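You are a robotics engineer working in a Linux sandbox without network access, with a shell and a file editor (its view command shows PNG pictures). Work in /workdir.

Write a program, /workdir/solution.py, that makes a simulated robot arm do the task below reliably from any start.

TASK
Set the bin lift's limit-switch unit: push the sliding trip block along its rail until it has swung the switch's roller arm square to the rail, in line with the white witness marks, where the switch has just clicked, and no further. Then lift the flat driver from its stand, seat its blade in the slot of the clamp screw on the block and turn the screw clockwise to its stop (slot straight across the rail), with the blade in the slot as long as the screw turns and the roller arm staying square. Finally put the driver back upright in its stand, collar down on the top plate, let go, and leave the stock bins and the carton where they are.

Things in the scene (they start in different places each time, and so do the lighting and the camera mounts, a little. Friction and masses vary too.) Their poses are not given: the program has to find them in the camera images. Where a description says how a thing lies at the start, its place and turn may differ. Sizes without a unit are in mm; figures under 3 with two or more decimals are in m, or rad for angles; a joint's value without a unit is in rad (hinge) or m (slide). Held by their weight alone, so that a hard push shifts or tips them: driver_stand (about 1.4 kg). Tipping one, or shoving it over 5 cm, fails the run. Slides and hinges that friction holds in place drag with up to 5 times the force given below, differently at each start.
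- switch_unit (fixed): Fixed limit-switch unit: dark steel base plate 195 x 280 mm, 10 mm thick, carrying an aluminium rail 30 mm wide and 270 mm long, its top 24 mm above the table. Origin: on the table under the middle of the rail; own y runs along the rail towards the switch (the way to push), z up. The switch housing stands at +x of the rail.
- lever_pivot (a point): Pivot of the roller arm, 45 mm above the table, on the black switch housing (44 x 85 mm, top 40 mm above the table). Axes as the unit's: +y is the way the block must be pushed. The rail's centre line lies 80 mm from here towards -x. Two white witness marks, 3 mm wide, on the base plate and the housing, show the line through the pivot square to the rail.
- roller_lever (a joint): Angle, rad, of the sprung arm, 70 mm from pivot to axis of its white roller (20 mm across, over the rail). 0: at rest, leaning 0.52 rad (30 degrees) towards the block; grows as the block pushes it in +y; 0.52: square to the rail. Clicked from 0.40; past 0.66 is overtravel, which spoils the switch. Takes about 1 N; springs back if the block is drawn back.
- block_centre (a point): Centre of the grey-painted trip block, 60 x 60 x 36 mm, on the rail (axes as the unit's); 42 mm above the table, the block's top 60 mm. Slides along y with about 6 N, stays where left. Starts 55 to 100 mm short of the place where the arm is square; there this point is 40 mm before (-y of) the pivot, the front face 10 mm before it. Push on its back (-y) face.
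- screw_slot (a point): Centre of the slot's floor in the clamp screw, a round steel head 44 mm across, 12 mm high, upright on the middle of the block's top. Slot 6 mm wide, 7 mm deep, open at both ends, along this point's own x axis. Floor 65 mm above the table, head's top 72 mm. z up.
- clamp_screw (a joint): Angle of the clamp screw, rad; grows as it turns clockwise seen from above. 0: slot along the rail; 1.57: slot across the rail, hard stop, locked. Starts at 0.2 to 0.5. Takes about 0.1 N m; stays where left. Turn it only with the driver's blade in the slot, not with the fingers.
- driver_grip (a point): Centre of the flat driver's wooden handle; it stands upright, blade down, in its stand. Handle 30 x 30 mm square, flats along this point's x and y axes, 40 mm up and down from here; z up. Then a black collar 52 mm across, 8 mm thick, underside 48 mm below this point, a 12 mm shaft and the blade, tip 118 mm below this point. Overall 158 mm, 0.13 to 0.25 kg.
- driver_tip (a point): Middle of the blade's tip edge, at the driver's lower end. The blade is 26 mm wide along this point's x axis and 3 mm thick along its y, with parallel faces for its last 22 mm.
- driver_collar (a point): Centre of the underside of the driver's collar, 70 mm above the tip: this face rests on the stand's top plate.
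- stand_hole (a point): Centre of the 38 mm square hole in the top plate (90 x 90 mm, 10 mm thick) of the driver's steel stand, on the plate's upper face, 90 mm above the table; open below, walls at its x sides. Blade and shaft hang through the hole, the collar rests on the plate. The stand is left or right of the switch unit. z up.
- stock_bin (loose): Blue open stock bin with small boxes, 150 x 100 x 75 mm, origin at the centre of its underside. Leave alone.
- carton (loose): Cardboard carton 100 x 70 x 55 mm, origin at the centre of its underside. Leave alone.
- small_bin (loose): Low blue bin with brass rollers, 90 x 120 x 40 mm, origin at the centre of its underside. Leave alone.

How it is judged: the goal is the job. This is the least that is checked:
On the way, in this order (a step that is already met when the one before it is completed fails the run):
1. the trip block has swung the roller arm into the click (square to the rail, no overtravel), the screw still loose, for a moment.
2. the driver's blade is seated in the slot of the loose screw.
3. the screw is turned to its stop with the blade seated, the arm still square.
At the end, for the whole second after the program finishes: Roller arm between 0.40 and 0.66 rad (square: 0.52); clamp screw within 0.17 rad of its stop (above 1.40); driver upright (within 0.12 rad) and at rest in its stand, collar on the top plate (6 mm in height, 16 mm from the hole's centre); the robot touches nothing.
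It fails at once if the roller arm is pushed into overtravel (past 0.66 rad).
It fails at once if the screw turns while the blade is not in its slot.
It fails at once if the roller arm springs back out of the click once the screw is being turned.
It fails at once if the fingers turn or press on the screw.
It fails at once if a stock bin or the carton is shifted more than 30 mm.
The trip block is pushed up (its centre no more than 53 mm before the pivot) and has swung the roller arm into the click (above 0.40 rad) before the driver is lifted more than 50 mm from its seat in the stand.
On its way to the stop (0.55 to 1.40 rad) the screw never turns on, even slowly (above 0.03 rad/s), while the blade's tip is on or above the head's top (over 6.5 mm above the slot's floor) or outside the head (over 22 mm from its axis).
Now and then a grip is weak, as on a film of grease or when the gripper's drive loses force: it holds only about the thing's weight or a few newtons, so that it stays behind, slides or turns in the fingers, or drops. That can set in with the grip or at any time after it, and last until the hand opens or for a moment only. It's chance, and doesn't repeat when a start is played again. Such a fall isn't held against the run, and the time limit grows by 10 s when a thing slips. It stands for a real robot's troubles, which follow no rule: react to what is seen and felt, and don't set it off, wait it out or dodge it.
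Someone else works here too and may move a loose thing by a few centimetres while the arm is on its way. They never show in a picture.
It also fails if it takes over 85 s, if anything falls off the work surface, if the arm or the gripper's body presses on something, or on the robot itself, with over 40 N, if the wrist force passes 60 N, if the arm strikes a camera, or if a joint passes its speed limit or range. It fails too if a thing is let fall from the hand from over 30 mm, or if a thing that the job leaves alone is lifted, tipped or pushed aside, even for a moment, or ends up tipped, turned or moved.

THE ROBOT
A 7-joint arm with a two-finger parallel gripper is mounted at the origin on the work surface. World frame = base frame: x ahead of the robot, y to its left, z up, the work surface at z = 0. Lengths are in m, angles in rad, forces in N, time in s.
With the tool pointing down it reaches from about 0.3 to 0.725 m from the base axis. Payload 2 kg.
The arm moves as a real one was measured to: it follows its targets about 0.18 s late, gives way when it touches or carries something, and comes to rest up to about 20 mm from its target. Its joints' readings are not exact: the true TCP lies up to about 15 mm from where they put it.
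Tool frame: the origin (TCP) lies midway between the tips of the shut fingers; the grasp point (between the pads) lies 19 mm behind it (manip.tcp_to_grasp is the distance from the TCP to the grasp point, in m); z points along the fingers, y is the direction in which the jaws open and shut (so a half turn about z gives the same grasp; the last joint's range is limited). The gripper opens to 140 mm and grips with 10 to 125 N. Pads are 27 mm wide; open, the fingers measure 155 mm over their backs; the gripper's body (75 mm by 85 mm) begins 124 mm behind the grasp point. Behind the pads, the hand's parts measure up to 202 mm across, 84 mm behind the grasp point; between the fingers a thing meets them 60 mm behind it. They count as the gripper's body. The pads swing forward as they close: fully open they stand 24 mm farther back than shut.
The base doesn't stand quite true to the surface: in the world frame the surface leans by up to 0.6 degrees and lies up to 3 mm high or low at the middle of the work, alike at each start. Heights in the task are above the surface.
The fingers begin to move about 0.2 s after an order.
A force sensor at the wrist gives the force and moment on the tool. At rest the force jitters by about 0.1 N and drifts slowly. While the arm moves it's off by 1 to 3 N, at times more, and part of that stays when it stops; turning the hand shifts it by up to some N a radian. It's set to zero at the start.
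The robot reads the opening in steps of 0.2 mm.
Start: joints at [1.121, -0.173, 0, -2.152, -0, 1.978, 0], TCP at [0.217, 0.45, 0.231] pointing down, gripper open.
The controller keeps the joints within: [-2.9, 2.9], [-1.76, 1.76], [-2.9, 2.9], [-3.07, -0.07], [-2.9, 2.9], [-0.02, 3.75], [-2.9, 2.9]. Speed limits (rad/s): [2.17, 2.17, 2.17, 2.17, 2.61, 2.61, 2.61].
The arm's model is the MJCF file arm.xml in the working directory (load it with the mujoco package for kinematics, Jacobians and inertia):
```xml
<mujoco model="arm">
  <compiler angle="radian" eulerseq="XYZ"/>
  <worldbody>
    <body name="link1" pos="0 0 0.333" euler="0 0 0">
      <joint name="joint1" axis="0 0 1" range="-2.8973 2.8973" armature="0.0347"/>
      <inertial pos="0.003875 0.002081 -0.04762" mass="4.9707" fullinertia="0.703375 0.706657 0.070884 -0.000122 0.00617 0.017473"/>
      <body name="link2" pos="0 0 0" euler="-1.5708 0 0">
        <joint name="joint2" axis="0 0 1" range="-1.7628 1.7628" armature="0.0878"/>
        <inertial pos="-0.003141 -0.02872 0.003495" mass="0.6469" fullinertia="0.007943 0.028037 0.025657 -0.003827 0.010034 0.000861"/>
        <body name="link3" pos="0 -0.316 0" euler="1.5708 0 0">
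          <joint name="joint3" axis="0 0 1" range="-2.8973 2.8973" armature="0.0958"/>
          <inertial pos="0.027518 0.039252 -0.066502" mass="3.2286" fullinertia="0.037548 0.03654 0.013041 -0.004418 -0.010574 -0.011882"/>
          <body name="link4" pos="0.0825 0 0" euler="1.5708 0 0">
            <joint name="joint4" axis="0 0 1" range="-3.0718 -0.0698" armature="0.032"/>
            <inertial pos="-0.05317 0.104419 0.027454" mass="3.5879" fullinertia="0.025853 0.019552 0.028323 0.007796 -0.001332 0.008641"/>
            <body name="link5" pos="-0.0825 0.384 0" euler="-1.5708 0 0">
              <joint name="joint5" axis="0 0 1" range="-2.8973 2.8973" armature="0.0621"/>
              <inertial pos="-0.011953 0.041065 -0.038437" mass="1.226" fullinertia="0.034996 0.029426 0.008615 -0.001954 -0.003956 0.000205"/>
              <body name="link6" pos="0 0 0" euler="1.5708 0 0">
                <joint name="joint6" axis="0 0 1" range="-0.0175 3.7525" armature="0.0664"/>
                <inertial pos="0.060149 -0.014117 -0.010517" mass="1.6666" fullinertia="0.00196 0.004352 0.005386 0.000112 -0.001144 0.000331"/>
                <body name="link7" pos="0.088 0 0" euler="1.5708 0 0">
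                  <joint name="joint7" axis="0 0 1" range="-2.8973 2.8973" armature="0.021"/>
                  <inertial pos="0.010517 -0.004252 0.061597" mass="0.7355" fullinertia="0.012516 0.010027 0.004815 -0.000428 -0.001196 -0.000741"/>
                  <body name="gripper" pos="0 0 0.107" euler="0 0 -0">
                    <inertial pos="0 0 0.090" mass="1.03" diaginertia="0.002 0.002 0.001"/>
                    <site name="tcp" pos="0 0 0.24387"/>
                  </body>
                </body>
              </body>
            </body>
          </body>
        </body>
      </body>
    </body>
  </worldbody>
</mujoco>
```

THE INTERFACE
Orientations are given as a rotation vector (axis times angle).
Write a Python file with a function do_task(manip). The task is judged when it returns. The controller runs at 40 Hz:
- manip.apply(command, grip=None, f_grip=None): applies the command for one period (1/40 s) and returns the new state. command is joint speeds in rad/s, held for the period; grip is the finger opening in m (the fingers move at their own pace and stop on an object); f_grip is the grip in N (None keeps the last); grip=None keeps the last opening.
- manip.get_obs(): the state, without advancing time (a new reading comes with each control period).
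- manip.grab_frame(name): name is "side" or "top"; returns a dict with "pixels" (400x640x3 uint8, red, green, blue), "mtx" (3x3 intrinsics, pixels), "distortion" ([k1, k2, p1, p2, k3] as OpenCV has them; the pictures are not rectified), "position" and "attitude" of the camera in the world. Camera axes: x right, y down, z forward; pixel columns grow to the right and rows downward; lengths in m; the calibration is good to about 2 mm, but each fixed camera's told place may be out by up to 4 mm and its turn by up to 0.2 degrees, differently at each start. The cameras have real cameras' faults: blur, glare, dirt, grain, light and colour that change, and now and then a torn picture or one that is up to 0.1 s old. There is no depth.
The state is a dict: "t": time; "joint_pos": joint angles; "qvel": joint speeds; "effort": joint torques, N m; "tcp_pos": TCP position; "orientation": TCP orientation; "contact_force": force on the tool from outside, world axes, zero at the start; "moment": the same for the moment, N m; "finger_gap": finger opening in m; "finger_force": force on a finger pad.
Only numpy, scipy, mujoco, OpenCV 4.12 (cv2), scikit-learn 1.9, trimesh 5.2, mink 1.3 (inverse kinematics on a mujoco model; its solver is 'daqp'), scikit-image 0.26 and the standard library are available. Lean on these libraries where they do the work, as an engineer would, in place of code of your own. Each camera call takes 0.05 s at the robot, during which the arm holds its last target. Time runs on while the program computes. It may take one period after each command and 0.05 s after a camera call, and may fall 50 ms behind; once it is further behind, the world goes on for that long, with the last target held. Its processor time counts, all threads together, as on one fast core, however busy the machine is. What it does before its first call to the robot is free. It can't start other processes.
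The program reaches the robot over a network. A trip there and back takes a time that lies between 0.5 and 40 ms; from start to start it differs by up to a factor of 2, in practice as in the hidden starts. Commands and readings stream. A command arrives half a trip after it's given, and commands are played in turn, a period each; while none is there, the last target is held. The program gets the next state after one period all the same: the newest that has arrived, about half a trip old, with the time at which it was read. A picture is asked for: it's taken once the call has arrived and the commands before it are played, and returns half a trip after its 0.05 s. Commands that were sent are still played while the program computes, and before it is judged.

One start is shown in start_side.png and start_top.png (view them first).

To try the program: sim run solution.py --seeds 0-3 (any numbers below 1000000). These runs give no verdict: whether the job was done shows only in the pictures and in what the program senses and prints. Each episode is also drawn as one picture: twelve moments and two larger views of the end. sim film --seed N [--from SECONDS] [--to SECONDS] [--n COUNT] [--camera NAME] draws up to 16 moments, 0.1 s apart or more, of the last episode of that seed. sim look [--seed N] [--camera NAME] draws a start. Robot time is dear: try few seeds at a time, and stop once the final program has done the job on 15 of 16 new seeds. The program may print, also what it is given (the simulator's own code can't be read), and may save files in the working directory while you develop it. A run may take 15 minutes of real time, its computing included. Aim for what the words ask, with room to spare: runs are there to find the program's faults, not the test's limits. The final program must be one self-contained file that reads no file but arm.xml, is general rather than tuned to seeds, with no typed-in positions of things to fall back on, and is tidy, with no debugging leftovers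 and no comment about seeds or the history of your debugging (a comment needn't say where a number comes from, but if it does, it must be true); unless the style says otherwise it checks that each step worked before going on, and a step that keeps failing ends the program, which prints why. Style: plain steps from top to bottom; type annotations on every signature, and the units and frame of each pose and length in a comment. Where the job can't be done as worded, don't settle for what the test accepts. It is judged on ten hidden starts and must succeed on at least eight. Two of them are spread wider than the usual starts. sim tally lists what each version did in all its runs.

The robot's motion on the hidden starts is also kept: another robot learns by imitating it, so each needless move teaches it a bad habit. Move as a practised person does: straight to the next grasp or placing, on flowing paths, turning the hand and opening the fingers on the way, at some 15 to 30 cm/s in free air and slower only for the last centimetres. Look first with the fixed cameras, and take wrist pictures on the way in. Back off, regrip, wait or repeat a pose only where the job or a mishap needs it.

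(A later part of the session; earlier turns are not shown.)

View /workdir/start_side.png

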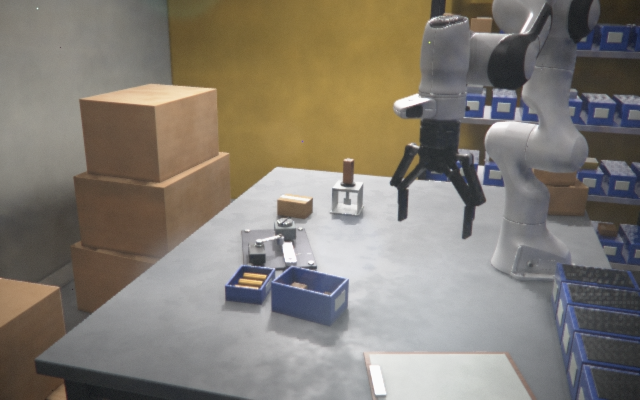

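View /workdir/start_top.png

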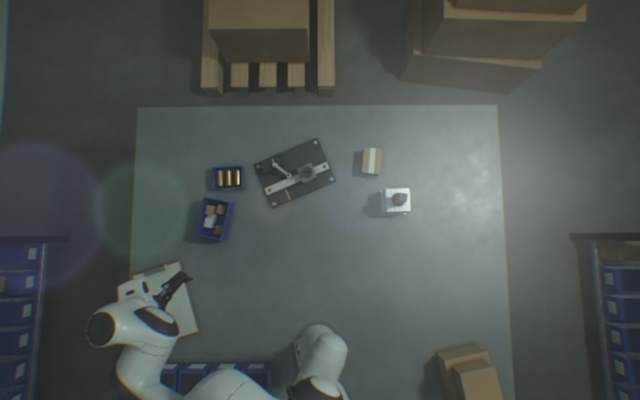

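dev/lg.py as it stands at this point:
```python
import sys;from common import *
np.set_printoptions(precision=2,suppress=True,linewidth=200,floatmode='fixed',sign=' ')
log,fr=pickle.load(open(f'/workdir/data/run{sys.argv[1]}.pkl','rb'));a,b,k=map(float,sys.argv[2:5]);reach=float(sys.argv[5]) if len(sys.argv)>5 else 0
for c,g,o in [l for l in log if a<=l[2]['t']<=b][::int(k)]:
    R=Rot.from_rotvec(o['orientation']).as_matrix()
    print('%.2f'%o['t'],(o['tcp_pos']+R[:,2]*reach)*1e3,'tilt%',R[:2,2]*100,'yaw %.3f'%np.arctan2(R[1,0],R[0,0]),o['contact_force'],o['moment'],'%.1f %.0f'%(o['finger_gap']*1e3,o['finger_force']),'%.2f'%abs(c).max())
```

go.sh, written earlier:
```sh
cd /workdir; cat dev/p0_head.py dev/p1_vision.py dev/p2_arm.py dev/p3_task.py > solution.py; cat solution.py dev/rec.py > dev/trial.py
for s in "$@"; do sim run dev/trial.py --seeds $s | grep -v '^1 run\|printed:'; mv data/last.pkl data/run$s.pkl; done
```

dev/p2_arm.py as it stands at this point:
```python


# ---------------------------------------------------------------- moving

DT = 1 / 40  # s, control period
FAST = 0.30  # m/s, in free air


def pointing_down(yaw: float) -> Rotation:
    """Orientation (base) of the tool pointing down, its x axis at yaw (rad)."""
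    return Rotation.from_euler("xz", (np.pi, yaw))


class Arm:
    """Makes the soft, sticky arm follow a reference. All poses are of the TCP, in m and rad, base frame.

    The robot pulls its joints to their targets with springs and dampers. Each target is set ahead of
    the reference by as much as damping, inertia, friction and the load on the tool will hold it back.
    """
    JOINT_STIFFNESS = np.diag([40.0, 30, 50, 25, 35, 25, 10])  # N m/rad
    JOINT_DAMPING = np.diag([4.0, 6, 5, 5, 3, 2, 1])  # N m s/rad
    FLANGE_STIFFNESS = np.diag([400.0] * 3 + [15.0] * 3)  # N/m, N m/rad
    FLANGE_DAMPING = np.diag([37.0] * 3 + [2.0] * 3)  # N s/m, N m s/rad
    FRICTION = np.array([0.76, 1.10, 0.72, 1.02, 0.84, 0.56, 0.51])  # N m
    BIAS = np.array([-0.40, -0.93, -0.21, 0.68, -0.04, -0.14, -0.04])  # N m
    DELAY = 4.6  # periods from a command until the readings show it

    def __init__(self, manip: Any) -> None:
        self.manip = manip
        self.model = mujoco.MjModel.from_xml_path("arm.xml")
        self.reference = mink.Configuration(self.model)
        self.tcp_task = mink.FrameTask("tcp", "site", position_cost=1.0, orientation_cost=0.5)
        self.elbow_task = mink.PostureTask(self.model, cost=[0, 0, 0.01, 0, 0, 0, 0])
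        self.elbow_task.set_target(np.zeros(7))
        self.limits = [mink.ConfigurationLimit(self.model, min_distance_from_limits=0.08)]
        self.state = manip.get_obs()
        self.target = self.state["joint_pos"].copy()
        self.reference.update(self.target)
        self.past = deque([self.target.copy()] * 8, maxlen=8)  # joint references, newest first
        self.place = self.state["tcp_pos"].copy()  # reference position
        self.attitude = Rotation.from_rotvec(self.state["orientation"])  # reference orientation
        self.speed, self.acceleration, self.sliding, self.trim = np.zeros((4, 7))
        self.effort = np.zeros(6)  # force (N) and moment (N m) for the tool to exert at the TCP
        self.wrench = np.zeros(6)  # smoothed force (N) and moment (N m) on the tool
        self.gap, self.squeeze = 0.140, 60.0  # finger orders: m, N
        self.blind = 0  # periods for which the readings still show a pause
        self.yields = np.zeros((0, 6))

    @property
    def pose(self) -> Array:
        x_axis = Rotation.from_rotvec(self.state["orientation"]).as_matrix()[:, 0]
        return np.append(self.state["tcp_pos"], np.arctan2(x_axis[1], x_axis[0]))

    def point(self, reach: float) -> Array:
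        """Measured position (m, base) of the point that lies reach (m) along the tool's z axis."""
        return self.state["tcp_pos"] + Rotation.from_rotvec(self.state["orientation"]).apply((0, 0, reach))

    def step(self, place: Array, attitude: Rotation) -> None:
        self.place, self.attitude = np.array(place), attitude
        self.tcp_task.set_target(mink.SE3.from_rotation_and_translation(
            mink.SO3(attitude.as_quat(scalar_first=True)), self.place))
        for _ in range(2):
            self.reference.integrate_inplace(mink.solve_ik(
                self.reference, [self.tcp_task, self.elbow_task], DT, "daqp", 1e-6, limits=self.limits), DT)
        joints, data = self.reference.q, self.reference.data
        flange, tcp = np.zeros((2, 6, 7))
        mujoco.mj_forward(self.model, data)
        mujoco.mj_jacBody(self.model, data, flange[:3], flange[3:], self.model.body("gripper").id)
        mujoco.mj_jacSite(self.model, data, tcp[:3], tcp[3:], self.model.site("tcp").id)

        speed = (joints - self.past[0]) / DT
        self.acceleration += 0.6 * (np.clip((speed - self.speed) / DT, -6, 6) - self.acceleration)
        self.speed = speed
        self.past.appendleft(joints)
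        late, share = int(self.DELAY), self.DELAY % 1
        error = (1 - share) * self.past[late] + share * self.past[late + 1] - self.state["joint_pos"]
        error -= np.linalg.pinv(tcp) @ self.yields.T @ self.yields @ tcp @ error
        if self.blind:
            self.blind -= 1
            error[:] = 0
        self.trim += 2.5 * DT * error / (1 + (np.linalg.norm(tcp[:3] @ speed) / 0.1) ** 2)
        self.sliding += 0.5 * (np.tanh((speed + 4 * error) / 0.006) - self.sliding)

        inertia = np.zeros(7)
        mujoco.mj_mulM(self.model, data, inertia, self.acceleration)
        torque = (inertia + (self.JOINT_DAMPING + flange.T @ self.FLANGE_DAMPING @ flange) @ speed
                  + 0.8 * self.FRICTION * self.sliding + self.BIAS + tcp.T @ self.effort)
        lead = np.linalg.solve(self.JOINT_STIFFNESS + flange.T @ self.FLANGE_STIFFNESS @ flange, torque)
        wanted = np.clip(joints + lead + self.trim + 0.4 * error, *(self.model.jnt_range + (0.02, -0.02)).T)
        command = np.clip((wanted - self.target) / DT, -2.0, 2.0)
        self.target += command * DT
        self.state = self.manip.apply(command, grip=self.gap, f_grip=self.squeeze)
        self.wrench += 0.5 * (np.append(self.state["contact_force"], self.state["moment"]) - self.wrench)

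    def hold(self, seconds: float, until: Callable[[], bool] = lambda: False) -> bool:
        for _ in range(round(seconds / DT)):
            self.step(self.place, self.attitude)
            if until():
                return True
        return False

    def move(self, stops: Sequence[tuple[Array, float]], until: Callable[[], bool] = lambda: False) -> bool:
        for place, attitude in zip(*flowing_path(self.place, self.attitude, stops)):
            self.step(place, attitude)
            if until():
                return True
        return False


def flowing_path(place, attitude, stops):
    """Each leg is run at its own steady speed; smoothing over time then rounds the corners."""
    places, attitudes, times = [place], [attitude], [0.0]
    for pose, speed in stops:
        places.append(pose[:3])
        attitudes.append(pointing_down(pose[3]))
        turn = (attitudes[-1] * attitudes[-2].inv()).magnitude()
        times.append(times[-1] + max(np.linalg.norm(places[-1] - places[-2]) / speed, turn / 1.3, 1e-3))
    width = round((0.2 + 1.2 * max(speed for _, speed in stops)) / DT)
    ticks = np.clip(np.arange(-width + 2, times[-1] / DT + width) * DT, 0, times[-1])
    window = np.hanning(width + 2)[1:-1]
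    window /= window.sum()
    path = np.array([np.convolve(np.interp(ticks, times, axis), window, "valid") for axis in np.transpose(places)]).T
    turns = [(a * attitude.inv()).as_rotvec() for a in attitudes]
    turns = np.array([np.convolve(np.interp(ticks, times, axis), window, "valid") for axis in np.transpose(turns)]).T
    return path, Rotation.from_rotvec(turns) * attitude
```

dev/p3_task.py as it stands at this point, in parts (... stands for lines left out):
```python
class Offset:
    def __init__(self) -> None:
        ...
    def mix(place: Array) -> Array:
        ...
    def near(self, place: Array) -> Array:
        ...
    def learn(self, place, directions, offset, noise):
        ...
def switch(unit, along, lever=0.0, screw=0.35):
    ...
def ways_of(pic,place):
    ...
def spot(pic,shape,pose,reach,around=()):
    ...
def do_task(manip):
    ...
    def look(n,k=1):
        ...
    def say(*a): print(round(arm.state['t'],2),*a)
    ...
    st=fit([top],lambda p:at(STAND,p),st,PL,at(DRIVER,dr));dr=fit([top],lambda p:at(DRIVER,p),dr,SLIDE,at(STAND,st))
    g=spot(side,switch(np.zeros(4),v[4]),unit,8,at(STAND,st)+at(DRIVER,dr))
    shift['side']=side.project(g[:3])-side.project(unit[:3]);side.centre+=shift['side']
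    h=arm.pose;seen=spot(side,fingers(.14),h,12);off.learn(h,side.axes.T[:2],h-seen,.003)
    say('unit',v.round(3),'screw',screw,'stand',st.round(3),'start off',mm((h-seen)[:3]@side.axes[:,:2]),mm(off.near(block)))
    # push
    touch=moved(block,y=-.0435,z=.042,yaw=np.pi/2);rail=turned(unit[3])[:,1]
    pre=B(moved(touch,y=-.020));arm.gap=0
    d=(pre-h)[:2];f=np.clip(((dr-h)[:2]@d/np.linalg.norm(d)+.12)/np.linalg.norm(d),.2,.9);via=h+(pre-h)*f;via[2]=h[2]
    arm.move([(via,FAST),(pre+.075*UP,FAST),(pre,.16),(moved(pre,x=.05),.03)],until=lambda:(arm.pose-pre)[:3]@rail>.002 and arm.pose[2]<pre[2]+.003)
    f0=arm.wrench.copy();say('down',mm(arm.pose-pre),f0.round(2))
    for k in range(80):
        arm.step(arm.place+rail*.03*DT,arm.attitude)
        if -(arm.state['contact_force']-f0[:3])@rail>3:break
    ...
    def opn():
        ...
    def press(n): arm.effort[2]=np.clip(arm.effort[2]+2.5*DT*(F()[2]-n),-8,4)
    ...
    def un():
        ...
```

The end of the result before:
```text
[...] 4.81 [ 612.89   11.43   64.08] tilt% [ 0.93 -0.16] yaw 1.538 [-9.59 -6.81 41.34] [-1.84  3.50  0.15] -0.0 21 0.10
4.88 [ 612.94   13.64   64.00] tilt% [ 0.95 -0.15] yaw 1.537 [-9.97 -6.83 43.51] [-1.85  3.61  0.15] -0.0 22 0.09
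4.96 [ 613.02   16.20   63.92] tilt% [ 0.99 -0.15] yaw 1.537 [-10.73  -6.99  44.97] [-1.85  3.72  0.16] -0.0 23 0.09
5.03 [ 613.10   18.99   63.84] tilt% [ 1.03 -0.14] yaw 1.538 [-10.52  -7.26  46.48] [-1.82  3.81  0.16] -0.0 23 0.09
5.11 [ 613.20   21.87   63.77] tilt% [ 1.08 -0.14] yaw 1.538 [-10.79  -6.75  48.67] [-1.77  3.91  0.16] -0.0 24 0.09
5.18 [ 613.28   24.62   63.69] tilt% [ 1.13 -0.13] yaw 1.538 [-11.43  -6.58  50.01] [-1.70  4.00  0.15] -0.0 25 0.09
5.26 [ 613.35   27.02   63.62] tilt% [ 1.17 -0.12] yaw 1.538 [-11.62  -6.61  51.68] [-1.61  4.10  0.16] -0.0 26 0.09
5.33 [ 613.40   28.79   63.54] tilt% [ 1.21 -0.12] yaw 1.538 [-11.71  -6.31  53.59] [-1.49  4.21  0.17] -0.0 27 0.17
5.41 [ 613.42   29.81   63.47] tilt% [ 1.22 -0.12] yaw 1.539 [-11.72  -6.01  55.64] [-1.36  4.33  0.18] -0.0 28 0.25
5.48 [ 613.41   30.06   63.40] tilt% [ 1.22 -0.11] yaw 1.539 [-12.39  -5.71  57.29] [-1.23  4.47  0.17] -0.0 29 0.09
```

```bash
cd /workdir; sed -i 's/moved(touch,y=-.020)/moved(touch,x=-.020)/' dev/p3_task.py
python - <<'E'
s=open('/workdir/dev/p2_arm.py').read()
s=s.replace('''self.state["moment"]) - self.wrench)
''','''self.state["moment"]) - self.wrench)
        if np.linalg.norm(self.wrench[:3]) > 45:
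            raise StepFailed("the hand is blocked")
''')
open('/workdir/dev/p2_arm.py','w').write(s)
E
bash dev/go.sh 1 9
```

```text
seed 1: ran (22.55 s, 0.26 s of it while the program computed)
  peaks (forces smoothed over 0.04 s; joint_speed as a share of its limit): {'wrist_N': 9.0, 'joint_speed': 0.69}
    0.0 unit [ 0.553  0.14   0.     0.112 -0.046] screw 0.3800000000000005 stand [ 0.363  0.368  0.    -0.023] start off [-6.5 11.2] [ 4.6 -0.8 -8.9  0. ]
    3.33 down [-1.   2.4  0.1  3.3] [ 0.28  0.2  -0.97 -0.08 -0.06 -0.  ]
    3.5 contact -12.1
    4.8 pushed 7.2 1.7
    5.0 over 2.3
    5.0 finger u -5.1 [  8.2 -11.9 -10.9   0. ]
    7.72 hover: finger [  1.6 -12.5] driver side-top [-1.   2.3] moved [-0.9 -0.2 -0.1] yaw -0.29 block,lever [0.0206 0.5371] slot 0.3500000000000005
    9.47 grip 29.0 97.45577658262391 [ 0.16  0.18  1.62  0.03 -0.05  0.  ]
    11.99 weight [ 1.42 -0.32 -1.54 -0.09 -0.13  0.  ] 29.0
    12.34 touch [0.2 0.5 3.3] [-0.4   0.22  2.23  0.01  0.1   0.  ]
    12.49 seen tip u 0.7 z 71.2
    13.07 sweep 4.0 [0.1 0.4 3.2] [ 0.24  0.39  3.5   0.02 -0.15  0.01]
    14.07 sweep -4.0 [ 0.1 -3.1  1.8] [-0.29  0.29  1.43  0.01  0.01  0.01]
    14.42 seated [-0.7 -3.3 -4. ] [-1.31  0.41  8.1  -0.09  0.5   0.  ]
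    16.59 turned -0.066 [0.44 0.82] [ 0.5 -2.8 -4. ] [-3.57  0.86  5.83  0.3   1.01  0.82]
    19.69 set [ 0.4 -0.5 -0.2 -4. ] [-1.96 -2.75 10.81 -0.64  0.49  0.05]
    21.09 end [0.0194 0.5348] 1.5900000000000016 [-2.  -0.4 -0.3  0. ]
seed 1 drawn, picture: /workdir/pics/film_23_1.png
seed 9: ran (22.02 s, 0.22 s of it while the program computed)
  peaks (forces smoothed over 0.04 s; joint_speed as a share of its limit): {'wrist_N': 11.42, 'joint_speed': 0.46}
    0.0 unit [ 0.594  0.063  0.    -0.034 -0.039] screw 0.44000000000000056 stand [ 0.472 -0.261  0.     0.243] start off [-0.2 -3.8] [-0.2 -0.7  3.   0. ]
    3.8 down [-0.8  2.7 -1.6  4.7] [-0.   -0.48 -1.22 -0.08 -0.06  0.  ]
    4.15 contact -5.1
    5.58 pushed 7.0 2.7
    5.78 over 3.6
    5.78 finger u 0.9 [ 0.5 -5.7  2.1  0. ]
    8.23 hover: finger [ 5.  -0.8] driver side-top [-2.5 -2.1] moved [0.7 0.1 0.2] yaw 0.1 block,lever [0.0206 0.5794] slot 0.4000000000000005
    10.04 grip 29.0 97.41627931594849 [ 0.68 -0.42  2.71 -0.14 -0.15  0.  ]
    12.54 weight [ 0.67 -0.44 -1.49 -0.07 -0.15 -0.01] 29.0
    13.29 touch [-0.7 -0.3 -6.9] [-0.76  0.13  4.49  0.05  0.3   0.  ]
    13.44 seen tip u 2.6 z 66.1
    13.44 seated [-0.3 -0.7 -6.7] [-0.8   0.04  2.81 -0.06  0.26 -0.  ]
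    15.64 turned -0.062 [0.16 0.53] [ 2.3  1.5 -7. ] [-0.56  1.09  5.18  0.64  0.11  0.53]
    19.09 set [ 0.1  0.2 -0.1 -2.8] [-1.19  0.88  5.73  0.26  0.49 -0.01]
    20.52 end [0.0219 0.5821] 1.5600000000000016 [ 1.6  0.5 -0.4  0. ]
seed 9 drawn, picture: /workdir/pics/film_24_9.png
```

View /workdir/pics/film_23_1.png

```bash
cd /workdir; python dev/lg.py 9 3.6 6.6 2;echo; python dev/lg.py 1 12 17.6 3 .091;echo; python dev/lg.py 1 19 20.5 2 .091
```

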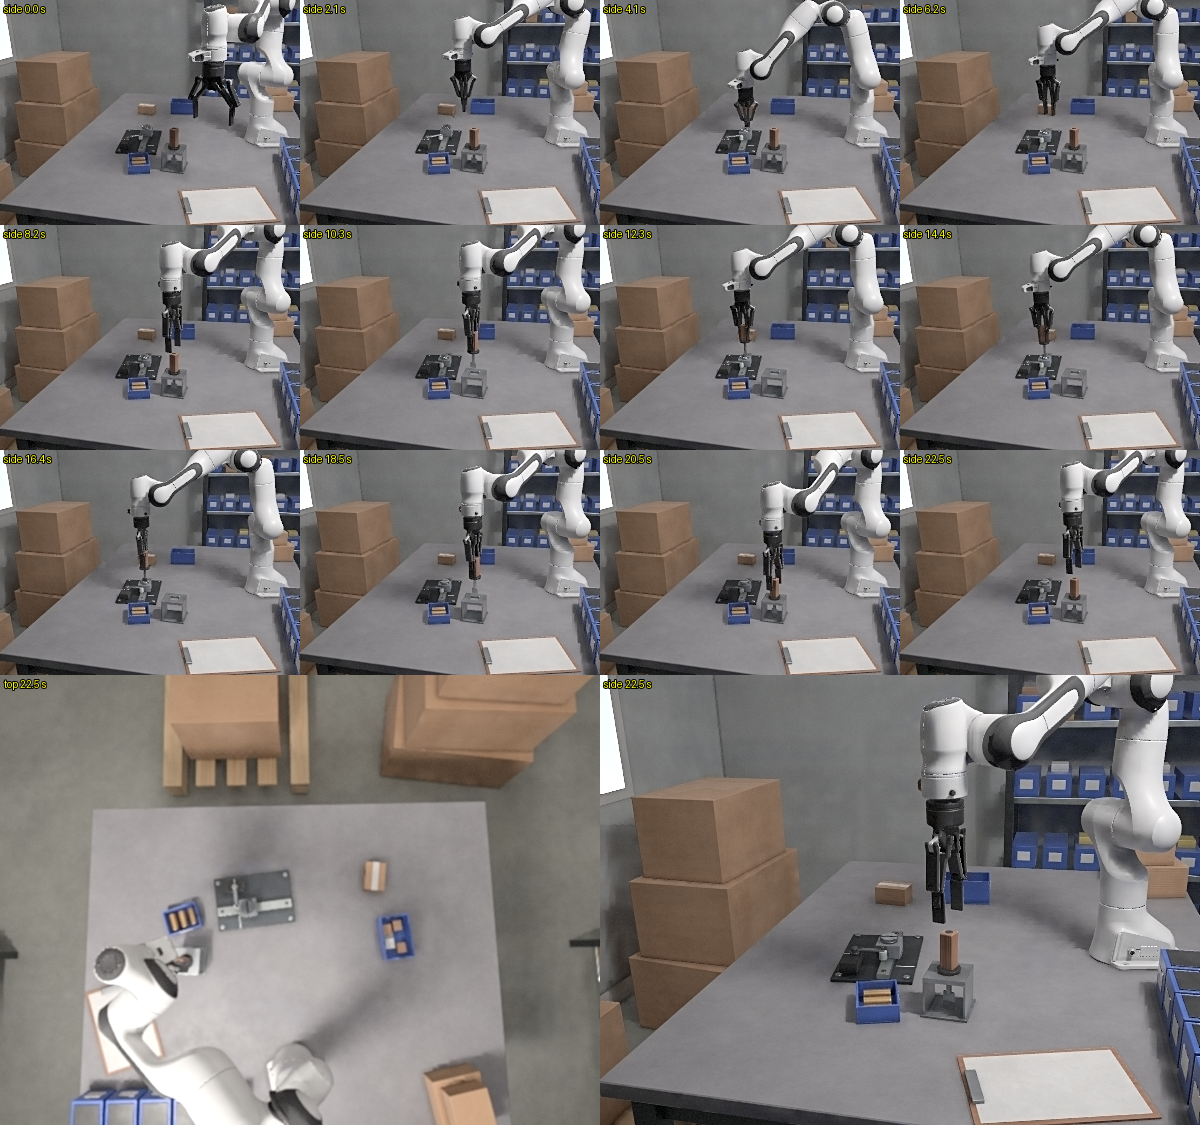

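```text
3.60 [589.44 -41.29  57.74] tilt% [-0.14  0.00] yaw 1.539 [-0.31 -0.00 -0.27] [-0.08 -0.04 -0.00] 0.0 0 0.06
3.65 [589.38 -40.77  52.16] tilt% [-0.15  0.00] yaw 1.540 [-0.16  0.37 -1.03] [-0.08 -0.05 -0.00] 0.0 0 0.07
3.70 [589.36 -40.00  47.81] tilt% [-0.17  0.00] yaw 1.541 [-0.41 -0.99 -1.13] [-0.09 -0.04  0.00] 0.0 0 0.08
3.75 [589.43 -38.93  44.92] tilt% [-0.20  0.00] yaw 1.541 [-0.47 -0.48 -1.31] [-0.09 -0.04  0.00] 0.0 0 0.15
3.80 [589.58 -37.56  43.44] tilt% [-0.22  0.00] yaw 1.542 [ 0.20 -0.42 -1.14] [-0.07 -0.07  0.00] 0.0 0 0.33
3.85 [589.76 -35.93  43.08] tilt% [-0.21  0.00] yaw 1.541 [-0.03 -0.50 -0.79] [-0.07 -0.06  0.00] 0.0 0 0.11
3.90 [589.91 -34.13  43.13] tilt% [-0.20  0.00] yaw 1.541 [-0.06 -0.28 -0.17] [-0.06 -0.04  0.01] 0.0 0 0.06
3.95 [590.03 -32.23  43.14] tilt% [-0.20  0.00] yaw 1.541 [-0.07 -0.14 -0.30] [-0.06 -0.04 -0.00] 0.0 0 0.06
4.00 [590.16 -30.34  43.20] tilt% [-0.19 -0.00] yaw 1.540 [ 0.30  0.36 -0.29] [-0.05 -0.06 -0.01] 0.0 0 0.05
4.05 [590.30 -28.50  43.32] tilt% [-0.17 -0.00] yaw 1.540 [-0.01  0.41 -0.37] [-0.05 -0.05 -0.01] 0.0 0 0.05
4.10 [590.48 -26.76  43.50] tilt% [-0.14 -0.00] yaw 1.539 [-0.05 -0.11 -0.57] [-0.04 -0.04  0.00] 0.0 0 0.05
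4.15 [590.63 -25.37  43.69] tilt% [-0.11 -0.05] yaw 1.539 [-0.34 -4.45 -2.22] [-2.01 -0.03  0.03] 0.0 3 0.05
4.20 [590.63 -25.41  43.70] tilt% [-0.11 -0.11] yaw 1.538 [-0.56 -2.41 -1.84] [-0.81  0.04  0.00] -0.0 1 0.25
4.25 [590.63 -25.37  43.70] tilt% [-0.11 -0.11] yaw 1.537 [-0.66 -3.34 -1.47] [-1.20  0.11  0.03] -0.0 2 0.12
4.30 [590.64 -25.08  43.69] tilt% [-0.11 -0.11] yaw 1.536 [-1.02 -6.61 -0.96] [-2.33  0.23  0.06] -0.0 3 0.15
4.35 [590.68 -24.31  43.70] tilt% [-0.11 -0.11] yaw 1.535 [-0.87 -7.00 -0.72] [-2.39  0.29  0.06] -0.0 3 0.19
4.40 [590.74 -22.71  43.70] tilt% [-0.11 -0.11] yaw 1.534 [-1.43 -7.41 -0.94] [-2.58  0.32  0.07] -0.0 3 0.14
4.45 [590.84 -20.11  43.70] tilt% [-0.11 -0.11] yaw 1.534 [-0.76 -8.11 -1.38] [-2.74  0.28  0.07] -0.0 4 0.14
4.50 [590.95 -16.38  43.69] tilt% [-0.11 -0.11] yaw 1.534 [-0.66 -8.41 -2.17] [-2.92  0.06  0.06] -0.0 4 0.15
4.55 [591.05 -11.68  43.69] tilt% [-0.11 -0.11] yaw 1.534 [ 1.15 -8.57 -3.41] [-3.01 -0.41  0.05] 0.0 4 0.16
4.60 [591.13  -6.36  43.69] tilt% [-0.11 -0.11] yaw 1.535 [ 3.05 -8.54 -6.41] [-3.09 -1.15  0.02] 0.0 4 0.12
4.65 [591.33  -0.72  43.65] tilt% [-0.07 -0.11] yaw 1.535 [ 3.73 -8.51 -6.22] [-3.10 -1.33  0.00] 0.0 4 0.09
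4.70 [ 591.57    4.89   43.62] tilt% [-0.05 -0.11] yaw 1.536 [ 3.64 -9.68 -6.23] [-3.38 -1.31  0.01] 0.0 5 0.09
4.75 [ 591.87   10.16   43.58] tilt% [-0.02 -0.11] yaw 1.537 [ 2.66 -8.81 -4.91] [-3.15 -0.92  0.02] 0.0 4 0.05
4.80 [ 592.08   14.93   43.55] tilt% [-0.00 -0.11] yaw 1.538 [ 2.17 -8.43 -4.61] [-3.06 -0.82  0.01] 0.0 4 0.04
4.85 [ 592.28   19.10   43.53] tilt% [ 0.02 -0.11] yaw 1.539 [ 1.95 -7.83 -4.57] [-2.93 -0.75  0.02] 0.0 4 0.05
4.90 [ 592.41   22.55   43.52] tilt% [ 0.04 -0.11] yaw 1.539 [ 2.46 -7.10 -4.51] [-2.81 -0.82  0.01] 0.0 4 0.05
4.95 [ 592.50   25.19   43.53] tilt% [ 0.06 -0.11] yaw 1.539 [ 2.39 -7.07 -5.25] [-2.70 -0.99  0.01] 0.0 4 0.03
5.00 [ 592.56   27.01   43.53] tilt% [ 0.07 -0.11] yaw 1.539 [ 2.95 -6.88 -6.16] [-2.60 -1.08 -0.00] 0.0 4 0.02
5.05 [ 592.58   28.08   43.54] tilt% [ 0.08 -0.11] yaw 1.539 [ 2.96 -6.66 -6.27] [-2.51 -1.16 -0.01] 0.0 3 0.02
5.10 [ 592.58   28.52   43.56] tilt% [ 0.08 -0.11] yaw 1.538 [ 3.12 -6.35 -6.59] [-2.47 -1.18 -0.01] 0.0 3 0.03
5.15 [ 592.58   28.58   43.56] tilt% [ 0.08 -0.11] yaw 1.538 [ 2.66 -6.42 -5.85] [-2.31 -1.09 -0.01] 0.0 3 0.04
5.20 [ 592.61   28.58   43.57] tilt% [ 0.09 -0.11] yaw 1.537 [ 2.22 -6.56 -5.64] [-2.40 -0.97  0.00] 0.0 3 0.04
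5.25 [ 592.60   28.60   43.57] tilt% [ 0.09 -0.11] yaw 1.537 [ 2.45 -6.81 -5.82] [-2.51 -0.95  0.01] 0.0 3 0.04
5.30 [ 592.61   28.68   43.58] tilt% [ 0.09 -0.11] yaw 1.537 [ 2.32 -7.03 -6.18] [-2.54 -0.93  0.01] 0.0 3 0.05
5.35 [ 592.60   28.94   43.58] tilt% [ 0.09 -0.11] yaw 1.536 [ 2.55 -7.13 -6.56] [-2.60 -1.00  0.01] 0.0 3 0.05
5.40 [ 592.63   29.45   43.59] tilt% [ 0.10 -0.11] yaw 1.536 [ 2.73 -7.52 -6.45] [-2.65 -0.97  0.01] 0.0 3 0.04
5.45 [ 592.70   30.27   43.58] tilt% [ 0.10 -0.11] yaw 1.536 [ 2.26 -7.35 -5.89] [-2.69 -0.83  0.02] 0.0 4 0.04
5.50 [ 592.75   31.40   43.58] tilt% [ 0.11 -0.11] yaw 1.536 [ 1.59 -7.65 -5.89] [-2.72 -0.78  0.02] 0.0 4 0.02
5.55 [ 592.83   32.76   43.57] tilt% [ 0.12 -0.11] yaw 1.536 [ 2.19 -7.63 -5.46] [-2.73 -0.72  0.03] 0.0 4 0.02
5.60 [ 592.89   34.27   43.57] tilt% [ 0.14 -0.11] yaw 1.537 [ 1.82 -7.47 -5.63] [-2.73 -0.73  0.01] 0.0 4 2.00
5.65 [ 592.95   35.78   43.57] tilt% [ 0.15 -0.10] yaw 1.537 [ 1.71 -7.53 -5.93] [-2.71 -0.78  0.02] 0.0 4 0.53
5.70 [ 593.00   36.72   43.57] tilt% [ 0.16 -0.11] yaw 1.537 [ 2.66 -4.52 -6.23] [-2.14 -0.94  0.04] 0.0 3 0.42
5.75 [ 593.06   36.70   43.82] tilt% [ 0.16 -0.09] yaw 1.537 [-0.27 -2.05 -0.39] [-0.24  0.01 -0.01] 0.0 0 0.11
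5.98 [ 594.07   36.14   47.54] tilt% [ 0.22 -0.08] yaw 1.536 [ 0.03  0.28 -0.12] [-0.04 -0.05 -0.01] 0.0 0 0.54
6.03 [ 594.28   36.05   48.43] tilt% [ 0.27 -0.08] yaw 1.536 [ 0.08  0.21 -0.01] [-0.05 -0.04 -0.01] 0.0 0 0.06
6.08 [ 594.39   36.02   49.03] tilt% [ 0.31 -0.08] yaw 1.536 [-0.22 -0.15  0.05] [-0.06 -0.00  0.00] 0.0 0 0.18
6.13 [ 594.48   36.02   49.24] tilt% [ 0.34 -0.07] yaw 1.536 [-0.35  0.28 -0.08] [-0.03 -0.01 -0.00] 0.0 0 0.63
6.18 [ 594.50   36.02   49.25] tilt% [ 0.35 -0.07] yaw 1.536 [-0.18 -0.00 -0.33] [-0.06 -0.05 -0.01] 0.0 0 0.40
6.23 [ 594.51   35.99   49.28] tilt% [ 0.35 -0.07] yaw 1.536 [-0.14 -0.06 -0.23] [-0.03 -0.02 -0.00] 0.0 0 0.33
6.28 [ 594.53   35.70   49.28] tilt% [ 0.35 -0.07] yaw 1.535 [-0.09  0.56 -0.25] [ 0.01 -0.04 -0.00] 0.0 0 0.91
6.33 [ 594.64   34.86   49.48] tilt% [ 0.38 -0.07] yaw 1.534 [-0.11  0.44 -1.01] [ 0.01 -0.06 -0.00] 0.0 0 0.54
6.38 [ 594.52   33.40   50.56] tilt% [ 0.36 -0.08] yaw 1.532 [-0.12  0.35 -1.93] [-0.01 -0.08 -0.01] 0.0 0 0.62
6.43 [ 593.95   31.44   53.41] tilt% [ 0.26 -0.08] yaw 1.528 [ 0.06  0.43 -2.21] [-0.03 -0.03  0.01] 0.0 0 0.64
6.48 [ 593.29   29.27   58.91] tilt% [ 0.13 -0.09] yaw 1.521 [ 0.60 -0.22 -2.48] [-0.08 -0.01  0.03] 0.0 0 0.66
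6.53 [ 592.87   27.24   67.63] tilt% [ 0.03 -0.09] yaw 1.507 [ 0.34  0.93 -2.93] [-0.11 -0.01  0.01] 0.0 0 0.65
6.58 [ 592.69   25.58   79.47] tilt% [-0.01 -0.09] yaw 1.486 [-0.22  0.35 -2.42] [-0.09 -0.04  0.01] 0.0 0 0.61

12.02 [ 558.20  149.61   68.41] tilt% [-0.25 -0.09] yaw 1.308 [ 0.57 -0.15 -1.94] [-0.06 -0.05 -0.01] 29.0 97 0.06
12.09 [ 558.35  149.65   67.88] tilt% [-0.17 -0.07] yaw 1.307 [ 0.48 -0.08 -1.48] [-0.06 -0.05 -0.00] 29.0 97 0.06
12.17 [ 558.68  149.74   67.44] tilt% [-0.07 -0.04] yaw 1.306 [ 0.21  0.08 -1.38] [-0.05 -0.05 -0.00] 29.0 97 0.06
12.24 [ 558.94  149.81   66.54] tilt% [ 0.02 -0.01] yaw 1.306 [ 0.16  0.20 -0.91] [-0.03 -0.04  0.01] 29.0 97 0.06
12.32 [ 559.08  149.85   65.03] tilt% [ 0.06 -0.00] yaw 1.306 [ 0.22  0.02 -1.23] [-0.04 -0.05 -0.01] 29.0 97 0.05
12.39 [ 559.49  149.95   64.27] tilt% [ 0.14  0.02] yaw 1.306 [-0.17 -0.06  2.73] [-0.06  0.19 -0.01] 29.0 98 0.34
12.47 [ 560.08  150.00   64.41] tilt% [ 0.27  0.05] yaw 1.306 [-0.18 -0.01  1.42] [-0.10  0.12  0.01] 29.0 98 0.07
12.62 [ 560.10  149.95   64.42] tilt% [ 0.27  0.05] yaw 1.306 [ 0.00  0.22  1.23] [-0.01  0.08 -0.00] 29.0 98 0.35
12.69 [ 560.11  149.96   64.43] tilt% [ 0.27  0.05] yaw 1.306 [-0.17  0.43  1.35] [-0.01  0.08 -0.00] 29.0 98 0.07
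12.77 [ 560.11  149.95   64.43] tilt% [ 0.27  0.05] yaw 1.306 [-0.19  0.19  1.22] [-0.01  0.08 -0.00] 29.0 98 0.18
12.84 [ 560.09  149.95   64.42] tilt% [ 0.27  0.05] yaw 1.306 [ 0.11  0.39  1.17] [-0.01  0.04  0.00] 29.0 98 0.05
12.92 [ 560.01  149.93   64.42] tilt% [ 0.26  0.05] yaw 1.304 [ 0.47  0.34  1.21] [ 0.01 -0.20  0.00] 29.0 97 0.07
12.99 [ 559.77  149.87   64.40] tilt% [ 0.25  0.04] yaw 1.303 [ 0.84  0.19  1.32] [-0.02 -0.19 -0.00] 29.0 97 0.07
13.07 [ 559.19  149.75   64.38] tilt% [ 0.21  0.03] yaw 1.302 [ 0.75  0.13  1.59] [-0.03 -0.19  0.01] 29.0 97 0.06
13.14 [ 558.18  149.71   64.35] tilt% [ 0.15  0.02] yaw 1.302 [ 0.76  0.29  1.90] [-0.07 -0.19 -0.00] 29.0 97 0.13
13.22 [ 557.57  149.78   64.34] tilt% [ 0.12  0.01] yaw 1.302 [ 0.31 -0.13  2.22] [-0.10 -0.00 -0.00] 29.0 97 0.18
13.29 [ 557.57  149.79   64.34] tilt% [ 0.12  0.01] yaw 1.302 [ 0.04  0.15  1.82] [-0.12  0.02 -0.00] 29.0 97 0.06
13.37 [ 557.56  149.78   64.33] tilt% [ 0.12  0.01] yaw 1.302 [ 0.30  0.08  1.92] [-0.11  0.04 -0.00] 29.0 97 0.04
13.44 [ 557.56  149.79   64.33] tilt% [ 0.12  0.01] yaw 1.302 [ 0.02 -0.05  1.76] [-0.11  0.03 -0.01] 29.0 97 0.05
13.52 [ 557.57  149.78   64.34] tilt% [ 0.12  0.01] yaw 1.302 [ 0.03  0.32  1.97] [-0.10  0.04 -0.00] 29.0 97 0.05
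13.59 [ 557.62  149.77   64.36] tilt% [ 0.13  0.01] yaw 1.302 [-0.00  0.02  1.85] [-0.07  0.14  0.00] 29.0 97 0.05
13.67 [ 557.78  149.77   64.36] tilt% [ 0.13  0.01] yaw 1.302 [-0.12  0.17  1.85] [-0.08  0.21 -0.01] 29.0 97 0.06
13.74 [ 558.30  149.75   64.36] tilt% [ 0.16  0.02] yaw 1.302 [-0.20  0.05  1.92] [-0.07  0.22 -0.01] 29.0 97 0.06
13.82 [ 559.27  149.68   64.38] tilt% [ 0.22  0.02] yaw 1.301 [-0.08  0.08  1.36] [-0.07  0.22 -0.01] 29.0 97 0.04
13.89 [ 560.55  149.61   64.36] tilt% [ 0.28  0.04] yaw 1.301 [-0.16  0.02  1.29] [-0.08  0.16 -0.00] 29.0 97 0.04
13.97 [ 561.85  149.46   64.27] tilt% [ 0.31  0.04] yaw 1.300 [-0.37  0.39  1.33] [-0.05  0.13 -0.00] 29.0 97 0.03
14.04 [ 562.58  149.07   63.52] tilt% [ 0.22  0.02] yaw 1.299 [ 0.34  0.06 -0.64] [-0.04 -0.06 -0.00] 29.0 97 0.02
14.12 [ 562.28  148.36   61.31] tilt% [-0.12 -0.07] yaw 1.299 [ 0.52  0.03 -1.56] [-0.06 -0.12  0.00] 29.0 97 0.23
14.19 [ 561.69  147.69   58.69] tilt% [-0.53 -0.18] yaw 1.300 [ 2.33 -0.89  0.15] [-0.26 -0.73  0.02] 29.0 97 0.16
14.27 [ 562.26  147.81   57.09] tilt% [-0.53 -0.18] yaw 1.300 [ 0.97  0.25  4.21] [-0.12 -0.11 -0.00] 29.0 98 0.10
14.34 [ 562.51  147.92   57.13] tilt% [-0.46 -0.16] yaw 1.300 [-0.76  0.35  5.76] [-0.12  0.33 -0.00] 29.0 98 0.76
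14.42 [ 562.58  147.93   57.13] tilt% [-0.44 -0.16] yaw 1.300 [-1.00  0.17  6.28] [-0.14  0.51 -0.00] 29.0 98 0.05
14.49 [ 562.67  147.96   57.30] tilt% [-0.37 -0.14] yaw 1.301 [-0.19  0.22  2.82] [-0.09  0.10 -0.00] 29.0 98 0.97
14.57 [ 562.68  148.07   57.30] tilt% [-0.29 -0.08] yaw 1.300 [-0.44 -0.23  2.58] [-0.26  0.08  0.04] 29.0 98 1.17
14.64 [ 562.96  148.12   57.29] tilt% [-0.16 -0.04] yaw 1.274 [-0.02  0.03  3.54] [-0.25  0.05  0.04] 29.0 98 1.45
14.72 [ 563.45  148.25   57.28] tilt% [ 0.00  0.00] yaw 1.219 [ 0.11 -0.46  3.84] [-0.24  0.09  0.04] 29.0 98 1.03
14.79 [ 563.40  148.23   57.27] tilt% [ 0.01  0.01] yaw 1.143 [ 0.13 -0.42  4.01] [-0.09  0.23  0.46] 29.0 97 1.15
14.87 [ 563.40  148.24   57.27] tilt% [ 0.01  0.00] yaw 1.059 [-1.56 -0.16  4.57] [-0.01  0.60  0.46] 29.0 98 1.13
14.94 [ 563.40  148.28   57.27] tilt% [ 0.02  0.00] yaw 0.975 [-2.46 -0.30  4.18] [-0.00  0.90  0.46] 29.0 98 1.12
15.02 [ 563.27  148.33   57.24] tilt% [-0.01 -0.00] yaw 0.890 [-2.17 -0.73  4.39] [-0.02  0.90  0.45] 29.0 97 1.12
15.09 [ 563.17  148.36   57.22] tilt% [-0.03 -0.01] yaw 0.806 [-2.27 -0.46  4.46] [ 0.01  0.95  0.46] 29.0 97 1.11
15.17 [ 563.11  148.43   57.20] tilt% [-0.04 -0.01] yaw 0.722 [-2.79 -0.16  4.08] [ 0.01  1.08  0.46] 29.0 97 1.11
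15.24 [ 563.02  148.52   57.15] tilt% [-0.05 -0.01] yaw 0.638 [-2.71  0.12  4.44] [ 0.03  1.18  0.45] 29.0 97 1.11
15.32 [ 562.96  148.60   57.13] tilt% [-0.05 -0.01] yaw 0.554 [-2.95  0.50  4.25] [ 0.06  1.24  0.45] 29.0 97 1.11
15.39 [ 562.91  148.69   57.10] tilt% [-0.06 -0.01] yaw 0.471 [-3.05 -0.00  5.53] [ 0.11  1.33  0.45] 29.0 97 1.11
15.47 [ 562.85  148.76   57.10] tilt% [-0.06 -0.01] yaw 0.388 [-3.71 -0.15  5.22] [ 0.12  1.38  0.45] 29.0 97 0.55
15.54 [ 562.75  148.84   57.11] tilt% [-0.06 -0.02] yaw 0.306 [-3.60  0.37  4.76] [ 0.17  1.29  0.43] 29.0 97 0.46
15.62 [ 562.67  148.92   57.12] tilt% [-0.06 -0.01] yaw 0.239 [-3.57  0.21  4.33] [ 0.18  1.22  0.43] 29.0 97 0.36
15.69 [ 562.64  148.98   57.12] tilt% [-0.07 -0.01] yaw 0.188 [-3.24  0.55  3.76] [ 0.20  1.20  0.42] 29.0 97 0.29
15.77 [ 562.62  149.02   57.12] tilt% [-0.07 -0.01] yaw 0.148 [-3.20  0.96  3.55] [ 0.24  1.20  0.44] 29.0 97 0.24
15.84 [ 562.56  149.05   57.12] tilt% [-0.07 -0.01] yaw 0.118 [-3.41  0.28  3.81] [ 0.26  1.15  0.43] 29.0 97 0.19
15.92 [ 562.55  149.08   57.12] tilt% [-0.07 -0.01] yaw 0.094 [-3.15  0.78  3.93] [ 0.27  1.14  0.43] 29.0 97 0.26
15.99 [ 562.51  149.11   57.11] tilt% [-0.07 -0.01] yaw 0.074 [-3.28  0.28  3.95] [ 0.27  1.12  0.44] 29.0 97 0.26
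16.07 [ 562.49  149.11   57.11] tilt% [-0.07 -0.01] yaw 0.057 [-3.52  0.44  3.86] [ 0.30  1.08  0.43] 29.0 97 0.26
16.14 [ 562.48  149.14   57.12] tilt% [-0.07 -0.01] yaw 0.038 [-3.30  0.50  3.74] [ 0.31  1.07  0.43] 29.0 97 0.26
16.22 [ 562.47  149.16   57.12] tilt% [-0.07 -0.01] yaw 0.019 [-3.33  0.48  3.95] [ 0.31  1.05  0.44] 29.0 97 0.25
16.29 [ 562.45  149.19   57.12] tilt% [-0.07 -0.01] yaw -0.000 [-2.96  0.98  4.08] [ 0.32  1.03  0.43] 29.0 97 0.25
16.37 [ 562.43  149.22   57.12] tilt% [-0.08 -0.01] yaw -0.019 [-3.17  0.60  3.88] [ 0.33  1.03  0.43] 29.0 97 0.25
16.44 [ 562.41  149.23   57.12] tilt% [-0.08 -0.01] yaw -0.038 [-3.03  0.82  3.89] [ 0.35  1.01  0.46] 29.0 97 0.25
16.52 [ 562.39  149.26   57.11] tilt% [-0.08 -0.01] yaw -0.055 [-3.28  0.54  3.77] [ 0.25  0.97  0.69] 29.0 97 0.27
16.59 [ 562.37  149.27   57.11] tilt% [-0.08 -0.01] yaw -0.068 [-2.98  0.66  3.84] [ 0.24  0.95  0.87] 29.0 97 0.30
16.67 [ 562.34  149.28   57.11] tilt% [-0.08 -0.01] yaw -0.081 [-2.90  0.35  3.84] [ 0.19  0.87  1.05] 29.0 97 0.02
16.74 [ 562.36  149.32   57.19] tilt% [-0.07 -0.01] yaw -0.087 [-2.06  0.38  1.70] [ 0.11  0.59  1.01] 29.0 97 0.65
16.82 [ 562.36  149.34   57.20] tilt% [-0.07 -0.01] yaw -0.087 [-2.37  0.09  1.62] [ 0.08  0.56  1.00] 29.0 97 0.51
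16.89 [ 562.36  149.40   57.23] tilt% [-0.06 -0.01] yaw -0.080 [-1.57 -0.04  0.45] [-0.02  0.47  0.75] 29.0 97 0.43
16.97 [ 562.40  149.41   57.30] tilt% [-0.05 -0.00] yaw -0.062 [-1.30 -0.17 -1.26] [ 0.08  0.21  0.47] 29.0 97 0.22
17.04 [ 562.44  149.43   57.40] tilt% [-0.03 -0.00] yaw -0.042 [-1.17  0.05 -3.58] [ 0.14  0.14  0.24] 29.0 97 0.24
17.12 [ 562.54  149.46   57.81] tilt% [ 0.01  0.01] yaw -0.025 [-0.80  0.37 -4.00] [ 0.16  0.11  0.12] 29.0 97 0.41
17.19 [ 562.80  149.52   60.55] tilt% [ 0.12  0.04] yaw -0.018 [-0.78  0.66 -4.30] [ 0.04  0.07  0.06] 29.0 98 0.44
17.27 [ 563.09  149.61   67.70] tilt% [ 0.21  0.06] yaw -0.017 [-0.76 -0.76 -3.76] [-0.04  0.07 -0.01] 29.0 98 0.32
17.34 [ 563.25  149.75   79.58] tilt% [ 0.31  0.09] yaw -0.016 [-0.46 -1.01 -3.91] [-0.05  0.02 -0.01] 29.0 98 0.66
17.42 [ 562.18  151.08   93.87] tilt% [ 0.45  0.13] yaw -0.014 [ 0.11 -1.38 -1.67] [-0.16 -0.08  0.01] 29.0 98 1.04
17.49 [ 558.10  155.79  106.72] tilt% [ 0.62  0.18] yaw -0.019 [ 1.21 -2.21 -0.11] [-0.26 -0.15 -0.01] 29.0 98 0.88
17.57 [ 549.96  165.84  115.27] tilt% [ 0.69  0.21] yaw -0.034 [ 0.60 -1.68  0.24] [-0.25 -0.17 -0.01] 29.0 98 0.86

19.02 [ 378.65  359.70   39.95] tilt% [-0.03 -0.03] yaw -0.308 [-1.10  0.18 -1.66] [ 0.07  0.06 -0.01] 29.0 97 0.15
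19.07 [ 378.60  359.86   34.62] tilt% [-0.02 -0.01] yaw -0.307 [-1.22 -0.12 -2.03] [ 0.07  0.05 -0.00] 29.0 97 0.11
19.12 [ 378.57  359.93   29.77] tilt% [-0.01 -0.00] yaw -0.307 [-1.24 -0.07 -2.35] [ 0.06  0.06 -0.00] 29.0 97 0.07
19.17 [ 378.55  359.91   25.61] tilt% [-0.01 -0.00] yaw -0.306 [-1.26 -0.49 -1.97] [ 0.05  0.05 -0.01] 29.0 97 0.06
19.22 [ 378.52  359.88   22.30] tilt% [-0.00 -0.00] yaw -0.306 [-0.76 -0.04 -2.00] [ 0.05  0.07 -0.00] 29.0 97 0.06
19.27 [ 378.51  359.87   19.87] tilt% [ 0.00  0.00] yaw -0.305 [-0.64 -0.21 -2.27] [ 0.05  0.06 -0.00] 29.0 97 0.07
19.32 [ 378.52  359.88   18.20] tilt% [ 0.01  0.01] yaw -0.304 [-0.50  0.00 -1.96] [ 0.06  0.06 -0.00] 29.0 97 0.08
19.37 [ 378.56  359.92   17.08] tilt% [ 0.03  0.03] yaw -0.304 [-0.70 -0.14 -1.78] [ 0.05  0.06 -0.00] 29.0 97 0.08
19.42 [ 378.63  359.98   16.21] tilt% [ 0.05  0.05] yaw -0.303 [-0.66  0.06 -1.64] [ 0.05  0.05 -0.01] 29.0 98 0.07
19.47 [ 378.70  360.05   15.35] tilt% [ 0.07  0.07] yaw -0.302 [-0.94 -0.16 -1.32] [ 0.05  0.05 -0.01] 29.0 98 0.07
19.52 [ 378.76  360.12   14.33] tilt% [ 0.09  0.09] yaw -0.301 [-0.87  0.04 -1.31] [ 0.05  0.05 -0.01] 29.0 98 0.07
19.57 [ 378.78  360.17   13.12] tilt% [ 0.10  0.09] yaw -0.301 [-0.84 -0.02 -1.36] [ 0.05  0.05 -0.01] 29.0 98 0.07
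19.62 [ 378.75  360.19   11.70] tilt% [ 0.09  0.09] yaw -0.300 [-1.17  0.17 -1.28] [ 0.05  0.05 -0.01] 29.0 98 0.06
19.67 [ 378.69  360.21   10.15] tilt% [ 0.08  0.07] yaw -0.300 [-1.43  0.06 -1.32] [ 0.04  0.06 -0.01] 29.0 98 0.06
19.72 [ 379.19  360.72    9.60] tilt% [ 0.18  0.18] yaw -0.299 [-0.55 -0.90  0.58] [-0.25 -0.17  0.04] 29.0 98 2.00
19.77 [ 379.70  361.33    9.60] tilt% [ 0.31  0.30] yaw -0.299 [-1.09 -0.42  0.85] [-0.02  0.15  0.00] 29.0 98 0.61
19.82 [ 380.24  361.89   10.07] tilt% [ 0.43  0.41] yaw -0.298 [-1.71 -1.49 -3.54] [-0.46  0.36  0.00] 29.0 98 0.48
19.87 [ 380.67  362.33   10.33] tilt% [ 0.52  0.50] yaw -0.298 [ 0.05  0.56  0.12] [ 0.19 -0.16  0.01] 29.0 98 0.20
19.92 [ 380.30  361.97    9.53] tilt% [ 0.41  0.39] yaw -0.298 [-1.01 -0.47  4.63] [-0.01  0.42 -0.03] 29.0 99 0.08
19.97 [ 380.07  361.88    9.40] tilt% [ 0.37  0.35] yaw -0.298 [-0.79  0.59  0.33] [ 0.10  0.10 -0.01] 39.0 0 0.08
20.02 [ 379.54  361.49    9.03] tilt% [ 0.25  0.24] yaw -0.298 [-1.02  0.21 -0.09] [ 0.06  0.08 -0.01] 51.4 0 0.07
20.07 [ 378.97  360.95    8.83] tilt% [ 0.12  0.11] yaw -0.298 [-1.43 -0.09  0.35] [ 0.04  0.10 -0.01] 63.8 0 0.13
20.12 [ 378.57  360.56    8.72] tilt% [ 0.03  0.03] yaw -0.298 [-1.15  0.39 -0.07] [ 0.06  0.09 -0.00] 74.1 0 0.20
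20.17 [ 378.30  360.32    8.64] tilt% [-0.03 -0.03] yaw -0.298 [-0.98  0.30 -0.12] [ 0.05  0.07 -0.01] 75.1 0 0.33
20.22 [ 378.19  360.22    8.69] tilt% [-0.06 -0.05] yaw -0.298 [-0.98  0.45 -0.29] [ 0.05  0.08 -0.01] 75.1 0 0.48
20.27 [ 378.11  360.15    9.41] tilt% [-0.07 -0.07] yaw -0.298 [-0.63  0.50 -1.27] [ 0.05  0.09 -0.00] 75.1 0 0.60
20.32 [ 378.04  360.06   11.80] tilt% [-0.10 -0.10] yaw -0.298 [-1.00  0.05 -2.05] [ 0.04  0.08 -0.01] 75.1 0 0.66
20.37 [ 378.00  360.03   16.69] tilt% [-0.14 -0.13] yaw -0.298 [-0.84 -0.21 -1.82] [ 0.04  0.09 -0.00] 75.1 0 0.66
20.42 [ 378.04  360.07   24.55] tilt% [-0.16 -0.14] yaw -0.298 [-0.57  0.54 -2.58] [ 0.04  0.09 -0.01] 75.1 0 0.63
20.47 [ 378.19  360.22   35.26] tilt% [-0.14 -0.13] yaw -0.298 [-0.45 -0.09 -2.36] [ 0.04  0.08 -0.00] 75.1 0 0.58
```

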